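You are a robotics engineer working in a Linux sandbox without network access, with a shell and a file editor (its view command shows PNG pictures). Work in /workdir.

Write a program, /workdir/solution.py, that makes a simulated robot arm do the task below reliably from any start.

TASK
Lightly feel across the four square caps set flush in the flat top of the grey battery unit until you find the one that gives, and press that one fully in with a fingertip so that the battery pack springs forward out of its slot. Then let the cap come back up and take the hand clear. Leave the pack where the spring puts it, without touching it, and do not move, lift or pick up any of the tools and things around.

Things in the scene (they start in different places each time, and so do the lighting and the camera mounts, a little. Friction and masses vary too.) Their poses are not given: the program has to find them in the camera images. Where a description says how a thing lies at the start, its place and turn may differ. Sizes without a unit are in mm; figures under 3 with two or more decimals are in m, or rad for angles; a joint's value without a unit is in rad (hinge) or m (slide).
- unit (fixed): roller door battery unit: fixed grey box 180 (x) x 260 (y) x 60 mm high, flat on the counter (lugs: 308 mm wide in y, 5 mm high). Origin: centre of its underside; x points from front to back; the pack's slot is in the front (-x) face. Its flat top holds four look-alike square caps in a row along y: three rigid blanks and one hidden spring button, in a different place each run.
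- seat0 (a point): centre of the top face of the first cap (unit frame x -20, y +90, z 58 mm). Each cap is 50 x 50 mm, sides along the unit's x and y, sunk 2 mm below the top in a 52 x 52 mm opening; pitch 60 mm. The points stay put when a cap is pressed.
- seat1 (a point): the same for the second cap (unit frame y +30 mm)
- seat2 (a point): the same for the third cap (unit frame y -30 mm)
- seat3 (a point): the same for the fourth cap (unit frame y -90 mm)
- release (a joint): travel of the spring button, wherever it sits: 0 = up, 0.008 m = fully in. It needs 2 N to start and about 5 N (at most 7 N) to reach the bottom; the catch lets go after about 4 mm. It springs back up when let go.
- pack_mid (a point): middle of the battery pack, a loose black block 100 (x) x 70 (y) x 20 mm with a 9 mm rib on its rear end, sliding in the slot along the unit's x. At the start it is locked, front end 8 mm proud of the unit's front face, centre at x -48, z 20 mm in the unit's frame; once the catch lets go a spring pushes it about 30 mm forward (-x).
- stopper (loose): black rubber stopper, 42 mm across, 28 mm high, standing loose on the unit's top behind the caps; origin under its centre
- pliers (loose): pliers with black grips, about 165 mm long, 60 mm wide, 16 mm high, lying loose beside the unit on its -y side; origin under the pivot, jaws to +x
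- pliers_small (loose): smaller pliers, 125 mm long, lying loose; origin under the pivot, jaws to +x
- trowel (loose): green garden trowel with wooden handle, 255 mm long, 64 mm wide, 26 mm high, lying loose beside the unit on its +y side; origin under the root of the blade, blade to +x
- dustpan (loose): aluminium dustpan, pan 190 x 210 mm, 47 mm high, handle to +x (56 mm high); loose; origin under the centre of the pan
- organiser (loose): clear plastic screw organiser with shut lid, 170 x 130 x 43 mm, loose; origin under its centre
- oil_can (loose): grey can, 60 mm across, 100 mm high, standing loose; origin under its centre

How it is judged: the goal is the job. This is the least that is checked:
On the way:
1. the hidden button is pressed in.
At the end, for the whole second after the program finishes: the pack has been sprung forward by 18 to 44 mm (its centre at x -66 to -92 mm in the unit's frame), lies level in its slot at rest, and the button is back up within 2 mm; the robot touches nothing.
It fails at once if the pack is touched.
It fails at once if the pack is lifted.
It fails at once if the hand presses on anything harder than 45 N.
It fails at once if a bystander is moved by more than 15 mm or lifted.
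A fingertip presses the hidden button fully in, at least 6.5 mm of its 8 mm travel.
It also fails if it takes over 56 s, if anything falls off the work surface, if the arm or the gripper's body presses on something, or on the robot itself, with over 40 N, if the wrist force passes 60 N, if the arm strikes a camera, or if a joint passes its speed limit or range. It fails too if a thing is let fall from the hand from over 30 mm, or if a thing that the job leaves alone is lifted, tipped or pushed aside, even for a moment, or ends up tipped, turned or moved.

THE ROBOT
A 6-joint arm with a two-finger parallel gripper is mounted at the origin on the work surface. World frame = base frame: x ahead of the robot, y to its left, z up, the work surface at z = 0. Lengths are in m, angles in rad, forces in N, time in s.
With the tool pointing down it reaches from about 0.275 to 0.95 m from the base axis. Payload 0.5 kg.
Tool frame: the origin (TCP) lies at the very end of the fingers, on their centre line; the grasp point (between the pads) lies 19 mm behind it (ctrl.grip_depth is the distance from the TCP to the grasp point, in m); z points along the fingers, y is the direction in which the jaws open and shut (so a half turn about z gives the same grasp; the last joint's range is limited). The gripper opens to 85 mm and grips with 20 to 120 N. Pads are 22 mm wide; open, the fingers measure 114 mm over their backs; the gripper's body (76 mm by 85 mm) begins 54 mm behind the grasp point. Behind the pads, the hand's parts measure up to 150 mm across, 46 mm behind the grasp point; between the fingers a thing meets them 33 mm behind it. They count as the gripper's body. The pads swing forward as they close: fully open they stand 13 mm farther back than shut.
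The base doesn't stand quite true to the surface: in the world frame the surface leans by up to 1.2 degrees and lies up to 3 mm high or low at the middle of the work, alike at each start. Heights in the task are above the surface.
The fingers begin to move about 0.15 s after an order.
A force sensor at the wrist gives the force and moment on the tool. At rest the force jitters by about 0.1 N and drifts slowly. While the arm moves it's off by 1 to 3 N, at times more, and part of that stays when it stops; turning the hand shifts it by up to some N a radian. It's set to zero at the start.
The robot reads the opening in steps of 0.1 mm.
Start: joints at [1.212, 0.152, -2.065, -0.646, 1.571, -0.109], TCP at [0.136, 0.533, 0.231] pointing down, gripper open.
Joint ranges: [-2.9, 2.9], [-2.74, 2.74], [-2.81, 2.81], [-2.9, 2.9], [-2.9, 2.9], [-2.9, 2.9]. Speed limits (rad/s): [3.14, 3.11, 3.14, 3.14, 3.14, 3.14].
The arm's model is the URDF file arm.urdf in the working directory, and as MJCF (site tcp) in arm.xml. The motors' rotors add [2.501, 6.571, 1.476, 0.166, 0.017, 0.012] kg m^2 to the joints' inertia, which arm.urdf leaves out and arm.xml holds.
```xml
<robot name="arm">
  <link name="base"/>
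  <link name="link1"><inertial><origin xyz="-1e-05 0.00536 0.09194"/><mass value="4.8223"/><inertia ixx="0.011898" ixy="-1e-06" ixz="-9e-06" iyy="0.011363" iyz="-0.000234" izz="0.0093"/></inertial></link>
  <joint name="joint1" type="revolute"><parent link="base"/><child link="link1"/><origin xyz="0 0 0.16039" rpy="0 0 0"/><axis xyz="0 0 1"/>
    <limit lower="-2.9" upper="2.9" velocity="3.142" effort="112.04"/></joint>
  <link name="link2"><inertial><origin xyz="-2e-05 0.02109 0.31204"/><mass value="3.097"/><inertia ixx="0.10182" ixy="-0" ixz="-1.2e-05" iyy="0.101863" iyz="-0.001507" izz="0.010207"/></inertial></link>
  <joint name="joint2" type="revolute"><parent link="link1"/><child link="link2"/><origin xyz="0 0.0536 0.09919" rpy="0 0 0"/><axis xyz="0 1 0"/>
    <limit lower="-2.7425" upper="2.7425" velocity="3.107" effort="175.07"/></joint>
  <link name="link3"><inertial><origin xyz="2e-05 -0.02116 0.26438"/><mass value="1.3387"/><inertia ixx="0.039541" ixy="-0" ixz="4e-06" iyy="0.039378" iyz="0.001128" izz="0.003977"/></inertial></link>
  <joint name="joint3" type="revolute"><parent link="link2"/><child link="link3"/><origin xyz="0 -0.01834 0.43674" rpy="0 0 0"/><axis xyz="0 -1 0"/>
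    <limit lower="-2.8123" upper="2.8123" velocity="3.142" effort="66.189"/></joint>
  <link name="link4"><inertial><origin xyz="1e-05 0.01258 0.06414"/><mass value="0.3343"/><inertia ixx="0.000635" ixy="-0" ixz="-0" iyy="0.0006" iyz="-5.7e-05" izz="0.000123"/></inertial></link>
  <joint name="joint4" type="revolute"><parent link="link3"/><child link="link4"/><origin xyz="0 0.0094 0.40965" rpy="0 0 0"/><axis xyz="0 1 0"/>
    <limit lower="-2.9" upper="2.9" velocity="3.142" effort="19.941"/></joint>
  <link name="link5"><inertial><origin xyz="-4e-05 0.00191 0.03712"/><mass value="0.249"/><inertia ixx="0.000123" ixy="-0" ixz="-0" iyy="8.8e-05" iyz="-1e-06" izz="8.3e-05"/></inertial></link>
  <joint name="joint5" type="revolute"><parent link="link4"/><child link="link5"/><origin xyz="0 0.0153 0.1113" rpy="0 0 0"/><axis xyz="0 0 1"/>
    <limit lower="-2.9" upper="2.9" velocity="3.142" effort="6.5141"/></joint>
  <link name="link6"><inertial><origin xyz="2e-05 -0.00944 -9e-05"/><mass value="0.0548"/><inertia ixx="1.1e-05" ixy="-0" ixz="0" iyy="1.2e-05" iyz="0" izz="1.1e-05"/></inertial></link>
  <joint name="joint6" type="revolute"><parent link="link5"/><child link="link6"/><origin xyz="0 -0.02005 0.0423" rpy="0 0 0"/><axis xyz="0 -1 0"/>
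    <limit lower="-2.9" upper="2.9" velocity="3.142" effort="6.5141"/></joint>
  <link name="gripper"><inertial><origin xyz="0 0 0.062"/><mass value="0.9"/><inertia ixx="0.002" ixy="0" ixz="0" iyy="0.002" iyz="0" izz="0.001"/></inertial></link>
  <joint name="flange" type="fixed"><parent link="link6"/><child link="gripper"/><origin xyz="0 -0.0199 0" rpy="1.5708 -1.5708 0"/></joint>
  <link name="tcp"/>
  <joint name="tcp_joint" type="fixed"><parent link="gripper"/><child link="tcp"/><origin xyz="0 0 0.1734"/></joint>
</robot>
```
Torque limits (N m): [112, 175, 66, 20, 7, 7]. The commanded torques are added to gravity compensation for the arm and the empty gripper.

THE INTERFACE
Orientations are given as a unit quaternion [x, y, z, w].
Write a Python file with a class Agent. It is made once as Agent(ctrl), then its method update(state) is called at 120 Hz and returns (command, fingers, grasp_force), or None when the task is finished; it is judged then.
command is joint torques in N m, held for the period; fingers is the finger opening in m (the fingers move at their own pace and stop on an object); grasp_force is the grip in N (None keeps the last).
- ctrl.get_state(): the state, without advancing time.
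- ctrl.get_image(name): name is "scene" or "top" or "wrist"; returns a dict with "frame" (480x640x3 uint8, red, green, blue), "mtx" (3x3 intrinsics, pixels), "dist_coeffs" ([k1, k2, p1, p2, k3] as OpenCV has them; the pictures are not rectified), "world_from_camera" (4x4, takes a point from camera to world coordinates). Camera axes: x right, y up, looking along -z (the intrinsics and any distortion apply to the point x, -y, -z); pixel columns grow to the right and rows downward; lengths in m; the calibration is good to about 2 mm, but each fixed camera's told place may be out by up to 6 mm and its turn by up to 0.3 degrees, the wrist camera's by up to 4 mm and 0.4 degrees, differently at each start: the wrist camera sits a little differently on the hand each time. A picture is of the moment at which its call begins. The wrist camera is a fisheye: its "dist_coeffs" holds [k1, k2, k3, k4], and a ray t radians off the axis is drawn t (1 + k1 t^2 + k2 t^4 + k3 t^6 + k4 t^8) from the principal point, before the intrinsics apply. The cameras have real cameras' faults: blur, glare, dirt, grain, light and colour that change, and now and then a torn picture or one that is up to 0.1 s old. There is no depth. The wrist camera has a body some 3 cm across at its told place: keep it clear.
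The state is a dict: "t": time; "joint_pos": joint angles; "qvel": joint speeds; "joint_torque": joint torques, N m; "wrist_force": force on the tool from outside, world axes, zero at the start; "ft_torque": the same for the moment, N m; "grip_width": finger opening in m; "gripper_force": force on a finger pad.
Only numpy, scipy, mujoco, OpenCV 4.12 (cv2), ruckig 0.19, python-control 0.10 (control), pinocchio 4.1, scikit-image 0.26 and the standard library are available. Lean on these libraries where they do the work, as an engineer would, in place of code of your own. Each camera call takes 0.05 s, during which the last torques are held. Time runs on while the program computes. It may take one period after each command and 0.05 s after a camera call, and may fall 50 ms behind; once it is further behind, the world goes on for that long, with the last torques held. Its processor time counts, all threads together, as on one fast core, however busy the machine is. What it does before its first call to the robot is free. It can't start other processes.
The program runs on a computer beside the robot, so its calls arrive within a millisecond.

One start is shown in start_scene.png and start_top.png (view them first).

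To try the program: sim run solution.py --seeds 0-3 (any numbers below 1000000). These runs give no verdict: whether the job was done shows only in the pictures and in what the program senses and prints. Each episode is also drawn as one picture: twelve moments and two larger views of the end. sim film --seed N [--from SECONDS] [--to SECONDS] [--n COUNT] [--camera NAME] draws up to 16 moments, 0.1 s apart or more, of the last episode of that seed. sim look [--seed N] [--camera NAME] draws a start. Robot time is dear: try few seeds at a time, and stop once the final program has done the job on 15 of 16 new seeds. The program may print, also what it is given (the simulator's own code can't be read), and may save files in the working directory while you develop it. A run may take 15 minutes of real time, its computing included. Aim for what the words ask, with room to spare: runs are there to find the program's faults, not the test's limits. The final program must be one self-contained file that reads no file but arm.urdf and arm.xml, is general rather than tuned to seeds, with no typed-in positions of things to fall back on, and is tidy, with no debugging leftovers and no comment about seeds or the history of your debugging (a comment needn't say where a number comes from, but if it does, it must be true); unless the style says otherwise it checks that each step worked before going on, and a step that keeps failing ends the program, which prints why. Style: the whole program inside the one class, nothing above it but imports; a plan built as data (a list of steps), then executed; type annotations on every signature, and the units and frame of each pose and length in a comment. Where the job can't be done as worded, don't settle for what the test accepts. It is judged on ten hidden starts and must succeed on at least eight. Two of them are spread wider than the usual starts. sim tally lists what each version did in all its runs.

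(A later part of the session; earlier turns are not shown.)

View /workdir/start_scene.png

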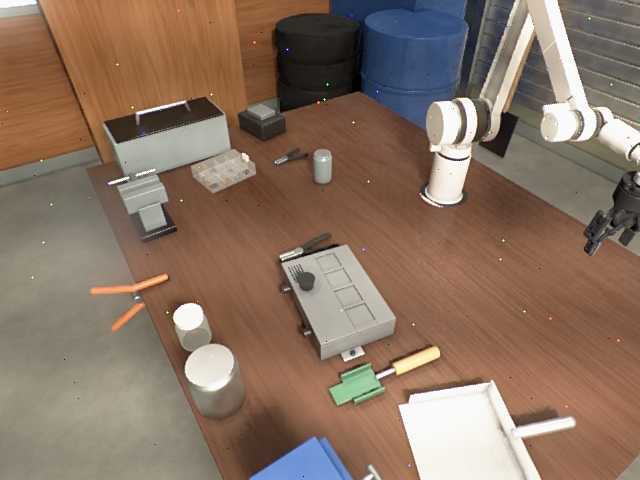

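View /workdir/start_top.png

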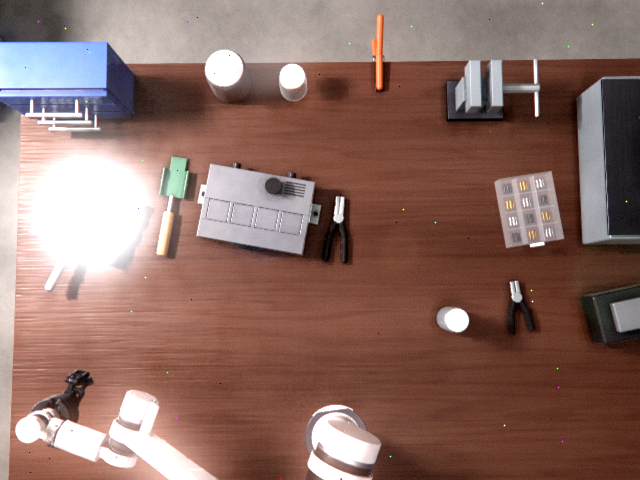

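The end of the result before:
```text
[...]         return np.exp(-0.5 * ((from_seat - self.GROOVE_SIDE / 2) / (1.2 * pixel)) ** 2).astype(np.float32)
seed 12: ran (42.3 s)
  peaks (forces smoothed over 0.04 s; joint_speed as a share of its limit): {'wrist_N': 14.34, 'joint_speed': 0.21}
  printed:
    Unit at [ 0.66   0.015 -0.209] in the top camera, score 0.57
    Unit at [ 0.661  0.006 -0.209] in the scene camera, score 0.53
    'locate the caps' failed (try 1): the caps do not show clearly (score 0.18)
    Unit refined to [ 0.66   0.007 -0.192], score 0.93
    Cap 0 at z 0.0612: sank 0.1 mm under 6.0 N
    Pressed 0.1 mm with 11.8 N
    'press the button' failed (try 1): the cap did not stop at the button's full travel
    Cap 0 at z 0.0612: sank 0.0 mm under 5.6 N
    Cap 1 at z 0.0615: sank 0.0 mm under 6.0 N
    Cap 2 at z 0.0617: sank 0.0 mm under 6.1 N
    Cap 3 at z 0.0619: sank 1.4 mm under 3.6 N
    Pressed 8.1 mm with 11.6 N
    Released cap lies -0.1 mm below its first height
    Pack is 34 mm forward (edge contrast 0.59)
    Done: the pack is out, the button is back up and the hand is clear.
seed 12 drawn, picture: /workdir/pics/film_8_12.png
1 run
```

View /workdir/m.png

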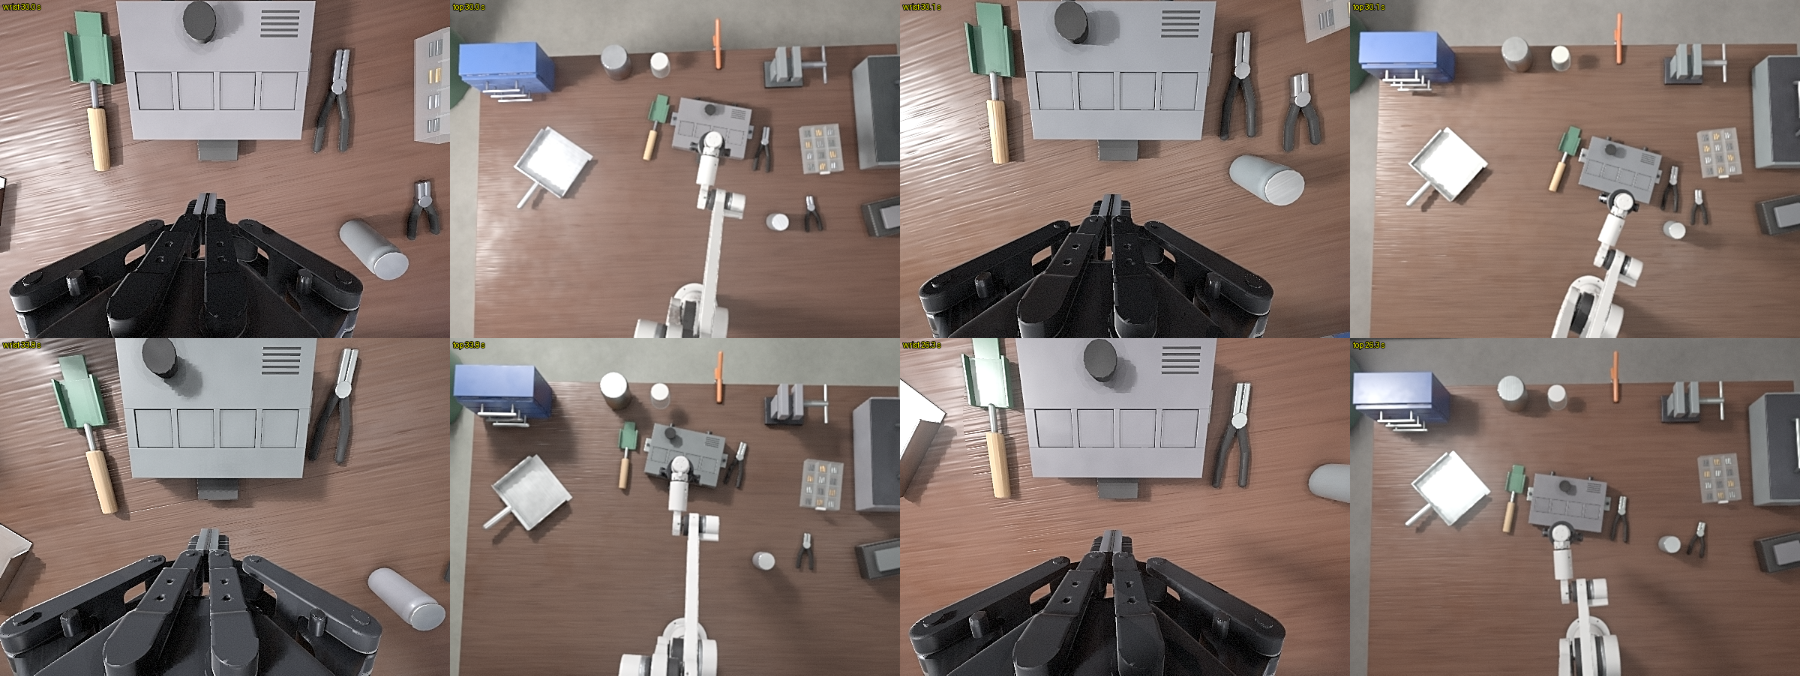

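```bash
cd /workdir; sim run solution.py --seeds 1000-1007
```

```text
seed 1000: ran (29.97 s)
  peaks (forces smoothed over 0.04 s; joint_speed as a share of its limit): {'wrist_N': 13.97, 'joint_speed': 0.33}
  printed:
    Unit at [ 0.505 -0.035 -0.157] in the top camera, score 0.61
    Unit at [ 0.496 -0.049 -0.157] in the scene camera, score 0.56
    Unit refined to [ 0.501 -0.04  -0.175], score 0.90
    Cap 0 at z 0.0607: sank 0.1 mm under 6.7 N
    Cap 1 at z 0.0609: sank 0.0 mm under 6.0 N
    Cap 2 at z 0.0612: sank 1.3 mm under 3.3 N
    Pressed 7.8 mm with 11.7 N
    Released cap lies 0.0 mm below its first height
    Pack is 32 mm forward (edge contrast 0.32)
    Done: the pack is out, the button is back up and the hand is clear.
seed 1001: ran (23.22 s)
  peaks (forces smoothed over 0.04 s; joint_speed as a share of its limit): {'wrist_N': 15.66, 'joint_speed': 0.21}
  printed:
    Unit at [ 0.7   -0.062  0.209] in the top camera, score 0.53
    Unit at [ 0.697 -0.059  0.209] in the scene camera, score 0.51
    Unit refined to [ 0.696 -0.061  0.227], score 0.88
    Cap 0 at z 0.0616: sank 1.4 mm under 3.7 N
    Pressed 8.1 mm with 11.7 N
    Released cap lies 0.0 mm below its first height
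    Pack is 33 mm forward (edge contrast 0.32)
    Done: the pack is out, the button is back up and the hand is clear.
seed 1002: ran (30.05 s)
  peaks (forces smoothed over 0.04 s; joint_speed as a share of its limit): {'wrist_N': 13.83, 'joint_speed': 0.24}
  printed:
    Unit at [ 0.65   0.07  -0.052] in the top camera, score 0.56
    Unit at [ 0.638  0.077 -0.052] in the scene camera, score 0.60
    Unit refined to [ 0.643  0.074 -0.07 ], score 0.94
    Cap 0 at z 0.0607: sank 0.0 mm under 5.9 N
    Cap 1 at z 0.0610: sank 0.0 mm under 5.8 N
    Cap 2 at z 0.0613: sank 1.4 mm under 3.0 N
    Pressed 7.7 mm with 11.7 N
    Released cap lies -0.0 mm below its first height
    Pack is 34 mm forward (edge contrast 0.44)
    Done: the pack is out, the button is back up and the hand is clear.
seed 1003: ran (23.27 s)
  peaks (forces smoothed over 0.04 s; joint_speed as a share of its limit): {'wrist_N': 13.41, 'joint_speed': 0.28}
  printed:
    Unit at [ 0.516 -0.078  0.105] in the top camera, score 0.56
    Unit at [ 0.498 -0.083  0.105] in the scene camera, score 0.52
    Unit refined to [ 0.507 -0.082  0.105], score 0.85
    Cap 0 at z 0.0608: sank 1.5 mm under 3.3 N
    Pressed 8.1 mm with 11.7 N
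    Released cap lies -0.0 mm below its first height
    Pack is 33 mm forward (edge contrast 0.37)
    Done: the pack is out, the button is back up and the hand is clear.
seed 1004: ran (33.72 s)
  peaks (forces smoothed over 0.04 s; joint_speed as a share of its limit): {'wrist_N': 14.5, 'joint_speed': 0.29}
  printed:
    Unit at [ 0.546 -0.027 -0.052] in the top camera, score 0.53
    Unit at [ 0.549 -0.015 -0.052] in the scene camera, score 0.48
    Unit refined to [ 0.541 -0.022 -0.07 ], score 0.88
    Cap 0 at z 0.0607: sank 0.0 mm under 6.0 N
    Cap 1 at z 0.0610: sank 0.0 mm under 5.8 N
    Cap 2 at z 0.0613: sank 0.0 mm under 5.5 N
    Cap 3 at z 0.0616: sank 1.4 mm under 3.9 N
    Pressed 8.1 mm with 11.7 N
    Released cap lies -0.0 mm below its first height
    Pack is 32 mm forward (edge contrast 0.31)
    Done: the pack is out, the button is back up and the hand is clear.
seed 1005: ran (23.07 s)
  peaks (forces smoothed over 0.04 s; joint_speed as a share of its limit): {'wrist_N': 13.71, 'joint_speed': 0.33}
  printed:
    Unit at [0.462 0.206 0.105] in the top camera, score 0.56
    Unit at [0.464 0.203 0.052] in the scene camera, score 0.59
    Unit refined to [0.469 0.209 0.087], score 0.91
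    Cap 0 at z 0.0592: sank 1.4 mm under 3.7 N
    Pressed 8.1 mm with 11.8 N
    Released cap lies 0.0 mm below its first height
    Pack is 33 mm forward (edge contrast 0.33)
    Done: the pack is out, the button is back up and the hand is clear.
seed 1006: ran (23.02 s)
  peaks (forces smoothed over 0.04 s; joint_speed as a share of its limit): {'wrist_N': 12.64, 'joint_speed': 0.31}
  printed:
    Unit at [ 0.521  0.126 -0.157] in the top camera, score 0.54
    Unit at [ 0.522  0.132 -0.157] in the scene camera, score 0.60
    Unit refined to [ 0.524  0.125 -0.157], score 0.91
    Cap 0 at z 0.0599: sank 1.5 mm under 3.8 N
    Pressed 8.1 mm with 11.2 N
    Released cap lies -0.0 mm below its first height
    Pack is 32 mm forward (edge contrast 0.30)
    Done: the pack is out, the button is back up and the hand is clear.
seed 1007: ran (23.07 s)
  peaks (forces smoothed over 0.04 s; joint_speed as a share of its limit): {'wrist_N': 13.93, 'joint_speed': 0.27}
  printed:
    Unit at [ 0.603  0.135 -0.209] in the top camera, score 0.64
    Unit at [ 0.607  0.14  -0.209] in the scene camera, score 0.63
    Unit refined to [ 0.608  0.138 -0.192], score 0.92
    Cap 0 at z 0.0603: sank 1.5 mm under 3.7 N
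    Pressed 8.2 mm with 11.6 N
    Released cap lies 0.0 mm below its first height
    Pack is 32 mm forward (edge contrast 0.33)
    Done: the pack is out, the button is back up and the hand is clear.
seed 1000 drawn, picture: /workdir/pics/film_16_1000.png
seed 1001 drawn, picture: /workdir/pics/film_16_1001.png
seed 1002 drawn, picture: /workdir/pics/film_16_1002.png
seed 1003 drawn, picture: /workdir/pics/film_16_1003.png
seed 1004 drawn, picture: /workdir/pics/film_16_1004.png
seed 1005 drawn, picture: /workdir/pics/film_16_1005.png
seed 1006 drawn, picture: /workdir/pics/film_16_1006.png
seed 1007 drawn, picture: /workdir/pics/film_16_1007.png
8 run
```

```bash
cd /workdir; sim run solution.py --seeds 1008-1015 | grep -v "Unit at"; sim tally
python -c "
import cv2,glob,numpy as np
I=[cv2.resize(cv2.imread(glob.glob(f'pics/film_*_{i}.png')[0])[675:],None,fx=.55,fy=.55,interpolation=cv2.INTER_AREA) for i in range(1000,1016)]
I+=[I[0]*0]*2
cv2.imwrite('m.png',np.vstack([np.hstack(I[i:i+3]) for i in range(0,18,3)]))"; sim film --seed 1004 --from 17 --to 31 --n 12 --camera wrist
```

View /workdir/m.png

```text
seed 1008: ran (23.24 s)
  peaks (forces smoothed over 0.04 s; joint_speed as a share of its limit): {'wrist_N': 13.66, 'joint_speed': 0.24}
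  printed:
    Unit refined to [0.622 0.12  0.297], score 0.84
    Cap 0 at z 0.0603: sank 1.5 mm under 3.7 N
    Pressed 8.1 mm with 11.7 N
    Released cap lies 0.0 mm below its first height
    Pack is 33 mm forward (edge contrast 0.43)
    Done: the pack is out, the button is back up and the hand is clear.
seed 1009: ran (30.02 s)
  peaks (forces smoothed over 0.04 s; joint_speed as a share of its limit): {'wrist_N': 14.41, 'joint_speed': 0.26}
  printed:
    Unit refined to [ 0.611 -0.094 -0.122], score 0.90
    Cap 0 at z 0.0615: sank 0.1 mm under 6.2 N
    Cap 1 at z 0.0617: sank 0.0 mm under 6.2 N
    Cap 2 at z 0.0620: sank 1.4 mm under 3.5 N
    Pressed 7.7 mm with 11.8 N
    Released cap lies -0.0 mm below its first height
    Pack is 33 mm forward (edge contrast 0.29)
    Done: the pack is out, the button is back up and the hand is clear.
seed 1010: ran (26.46 s)
  peaks (forces smoothed over 0.04 s; joint_speed as a share of its limit): {'wrist_N': 14.78, 'joint_speed': 0.26}
  printed:
    Unit refined to [0.575 0.013 0.297], score 0.91
    Cap 0 at z 0.0606: sank 0.0 mm under 5.6 N
    Cap 1 at z 0.0610: sank 1.4 mm under 3.8 N
    Pressed 7.6 mm with 12.2 N
    Released cap lies -0.0 mm below its first height
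    Pack is 31 mm forward (edge contrast 0.40)
    Done: the pack is out, the button is back up and the hand is clear.
seed 1011: ran (33.6 s)
  peaks (forces smoothed over 0.04 s; joint_speed as a share of its limit): {'wrist_N': 15.01, 'joint_speed': 0.3}
  printed:
    Unit refined to [ 0.471  0.045 -0.244], score 0.91
    Cap 0 at z 0.0601: sank 0.0 mm under 6.6 N
    Cap 1 at z 0.0603: sank 0.0 mm under 6.5 N
    Cap 2 at z 0.0606: sank 0.0 mm under 5.9 N
    Cap 3 at z 0.0608: sank 1.4 mm under 3.5 N
    Pressed 8.1 mm with 12.3 N
    Released cap lies 0.0 mm below its first height
    Pack is 33 mm forward (edge contrast 0.33)
    Done: the pack is out, the button is back up and the hand is clear.
seed 1012: ran (23.19 s)
  peaks (forces smoothed over 0.04 s; joint_speed as a share of its limit): {'wrist_N': 14.37, 'joint_speed': 0.23}
  printed:
    Unit refined to [0.666 0.107 0.227], score 0.88
    Cap 0 at z 0.0606: sank 1.4 mm under 3.6 N
    Pressed 8.1 mm with 11.7 N
    Released cap lies -0.1 mm below its first height
    Pack is 33 mm forward (edge contrast 0.26)
    Done: the pack is out, the button is back up and the hand is clear.
seed 1013: ran (30.07 s)
  peaks (forces smoothed over 0.04 s; joint_speed as a share of its limit): {'wrist_N': 14.75, 'joint_speed': 0.26}
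  printed:
    Unit refined to [ 0.605 -0.098 -0.035], score 0.91
    Cap 0 at z 0.0614: sank 0.1 mm under 6.2 N
    Cap 1 at z 0.0617: sank 0.0 mm under 5.8 N
    Cap 2 at z 0.0620: sank 1.5 mm under 3.8 N
    Pressed 7.7 mm with 11.9 N
    Released cap lies -0.1 mm below its first height
    Pack is 32 mm forward (edge contrast 0.29)
    Done: the pack is out, the button is back up and the hand is clear.
seed 1014: ran (30.07 s)
  peaks (forces smoothed over 0.04 s; joint_speed as a share of its limit): {'wrist_N': 14.16, 'joint_speed': 0.26}
  printed:
    Unit refined to [ 0.614 -0.039  0.297], score 0.87
    Cap 0 at z 0.0611: sank -0.0 mm under 5.5 N
    Cap 1 at z 0.0614: sank 0.0 mm under 6.1 N
    Cap 2 at z 0.0618: sank 1.4 mm under 3.8 N
    Pressed 7.7 mm with 11.6 N
    Released cap lies -0.0 mm below its first height
    Pack is 33 mm forward (edge contrast 1.50)
    Done: the pack is out, the button is back up and the hand is clear.
seed 1015: ran (23.13 s)
  peaks (forces smoothed over 0.04 s; joint_speed as a share of its limit): {'wrist_N': 13.86, 'joint_speed': 0.28}
  printed:
    Unit refined to [ 0.574 -0.021 -0.244], score 0.93
    Cap 0 at z 0.0610: sank 1.4 mm under 3.7 N
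    Pressed 8.1 mm with 11.9 N
    Released cap lies -0.0 mm below its first height
    Pack is 33 mm forward (edge contrast 0.30)
    Done: the pack is out, the button is back up and the hand is clear.
seed 1008 drawn, picture: /workdir/pics/film_24_1008.png
seed 1009 drawn, picture: /workdir/pics/film_24_1009.png
seed 1010 drawn, picture: /workdir/pics/film_24_1010.png
seed 1011 drawn, picture: /workdir/pics/film_24_1011.png
seed 1012 drawn, picture: /workdir/pics/film_24_1012.png
seed 1013 drawn, picture: /workdir/pics/film_24_1013.png
seed 1014 drawn, picture: /workdir/pics/film_24_1014.png
seed 1015 drawn, picture: /workdir/pics/film_24_1015.png
8 run
version 1, dev/collect.py: 2 runs, on seeds 1-2; peak wrist force 1 N, highest fall 0 mm, largest shift of a thing to be left alone 0 mm
version 2, dev/logged.py: 1 runs, on seeds 18; peak wrist force 13 N, highest fall 0 mm, largest shift of a thing to be left alone 0 mm
version 3, dev/logged.py: 4 runs, on seeds 10-13; peak wrist force 15 N, highest fall 0 mm, largest shift of a thing to be left alone 0 mm
version 4, dev/injected.py: 1 runs, on seeds 12; peak wrist force 14 N, highest fall 0 mm, largest shift of a thing to be left alone 0 mm
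version 5, solution.py as it stands: 16 runs, on seeds 1000-1015; peak wrist force 16 N, highest fall 1 mm, largest shift of a thing to be left alone 0 mm
picture: /workdir/pics/part_0_1004.png
```

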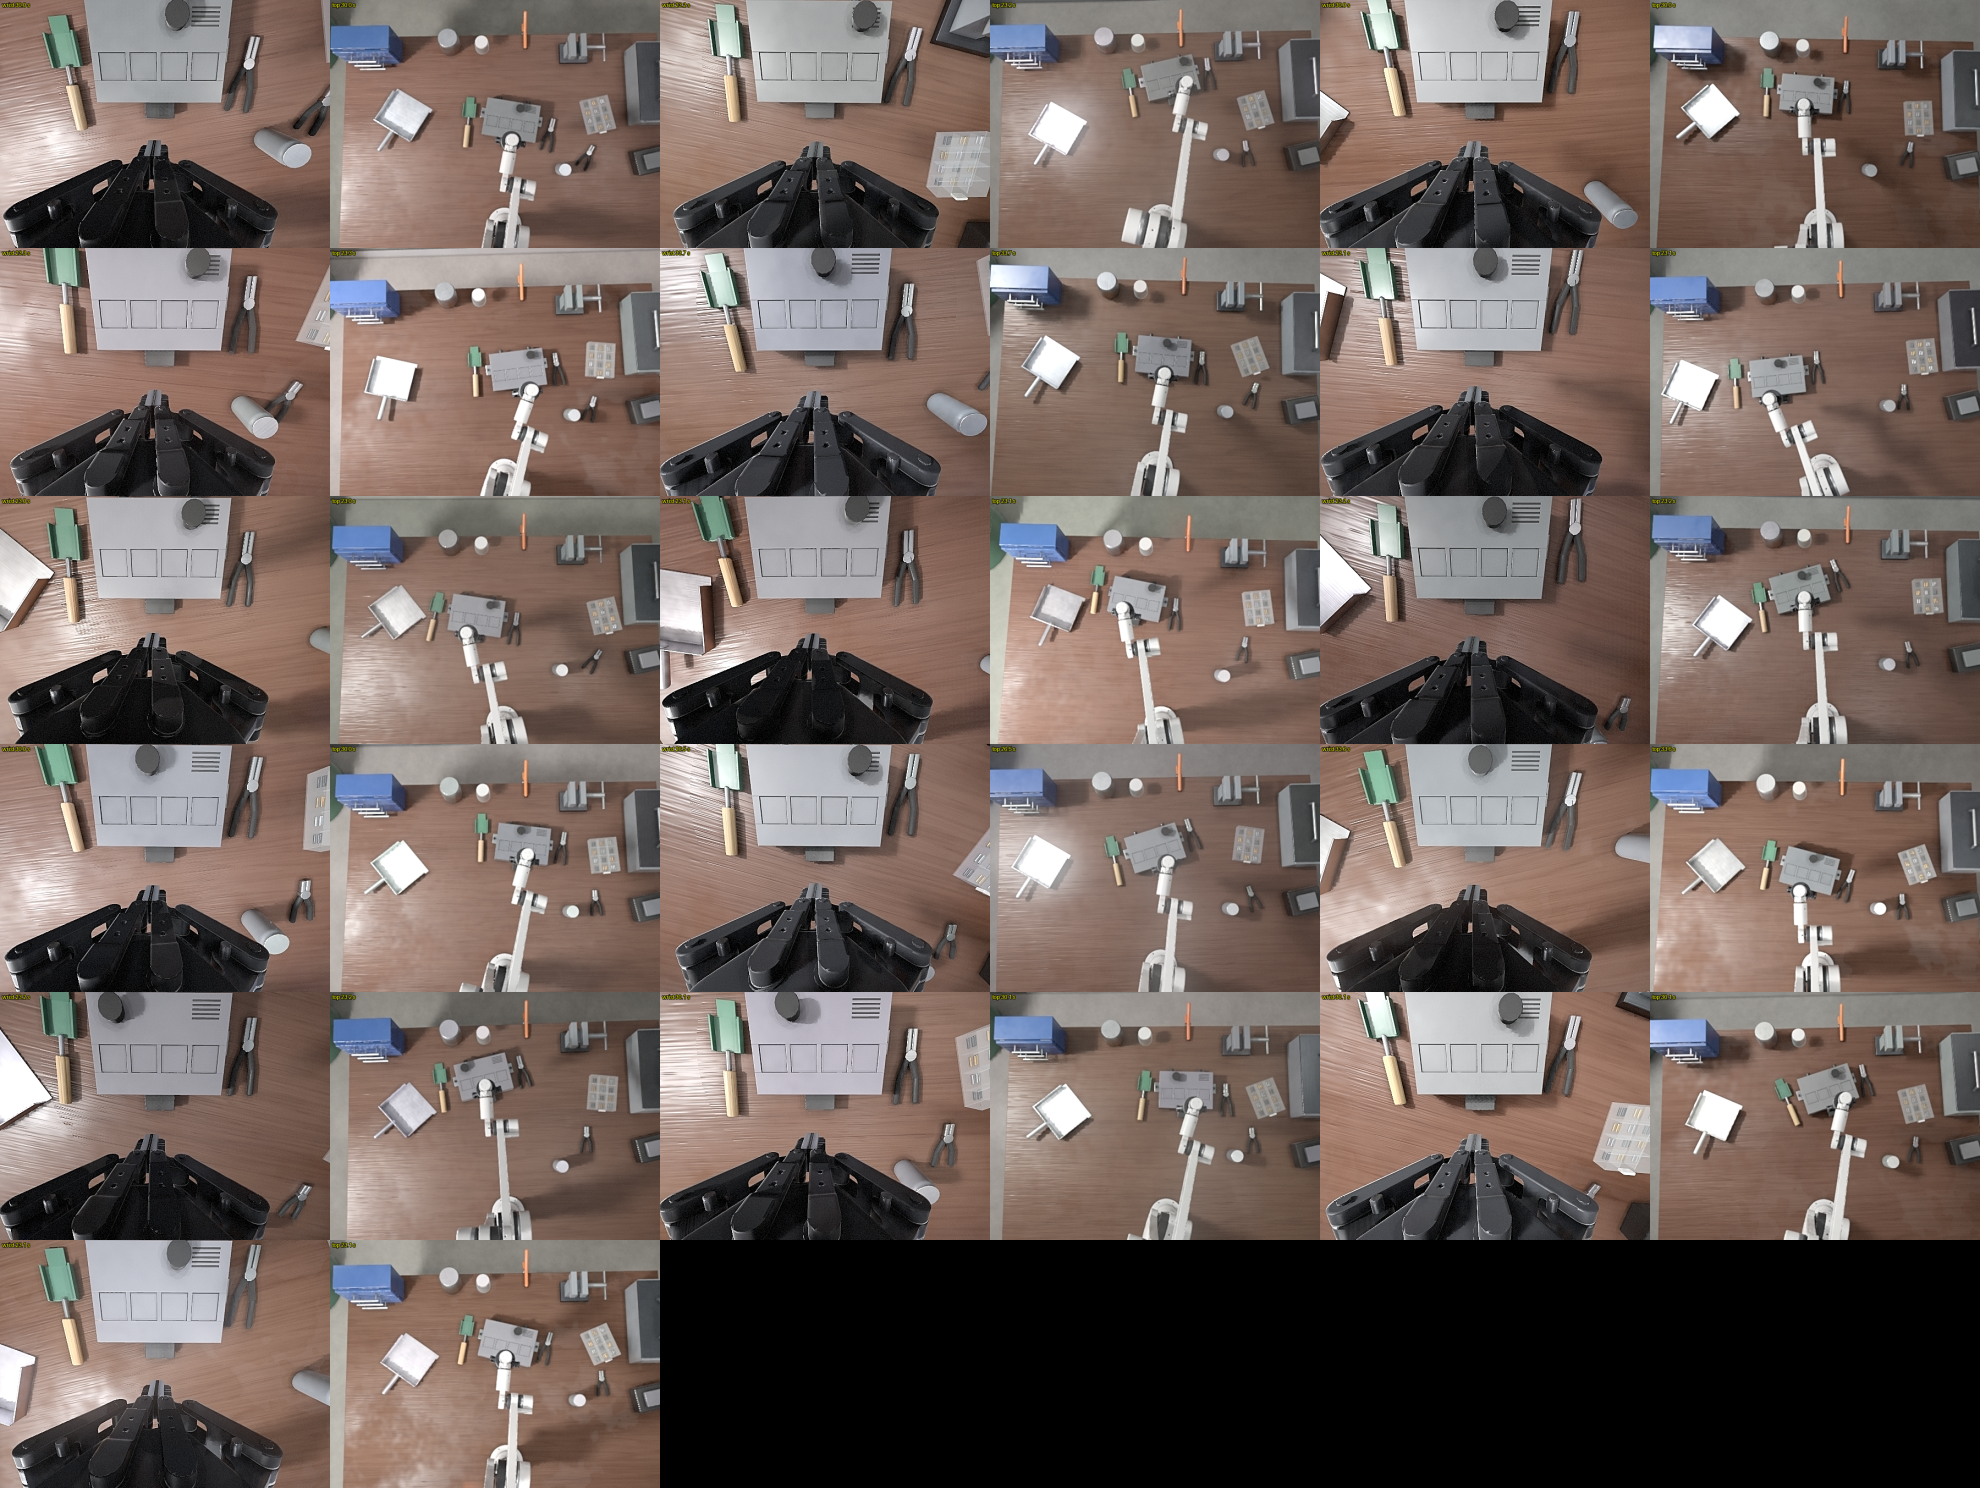

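View /workdir/pics/part_0_1004.png

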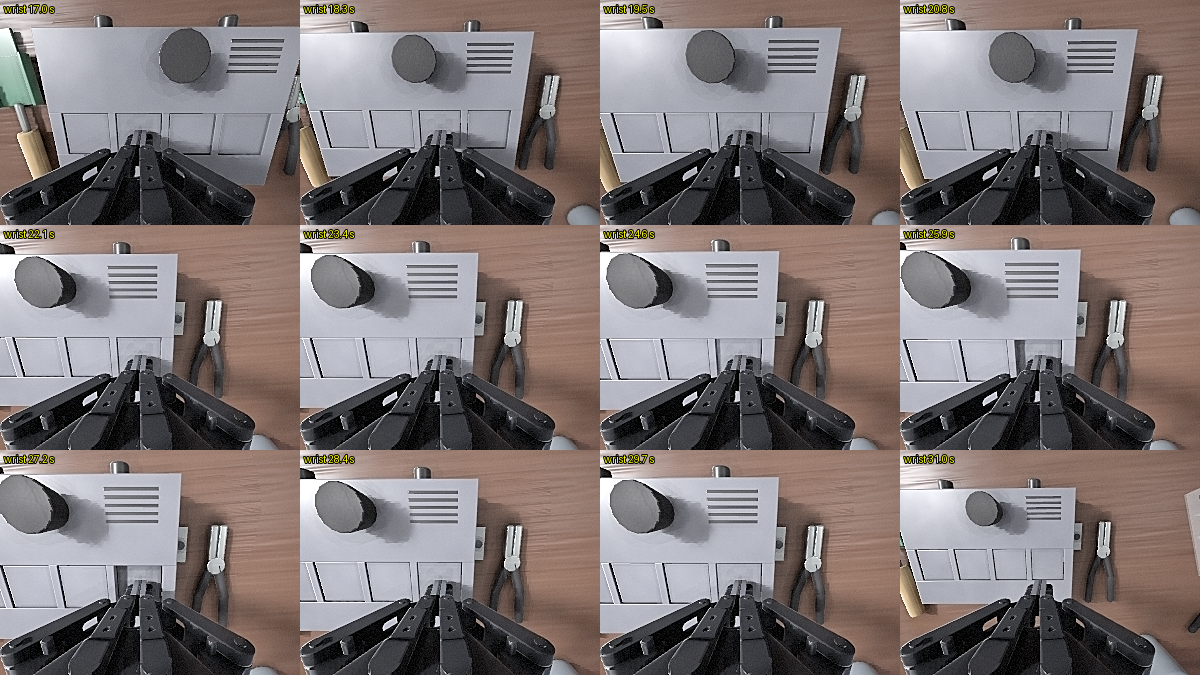

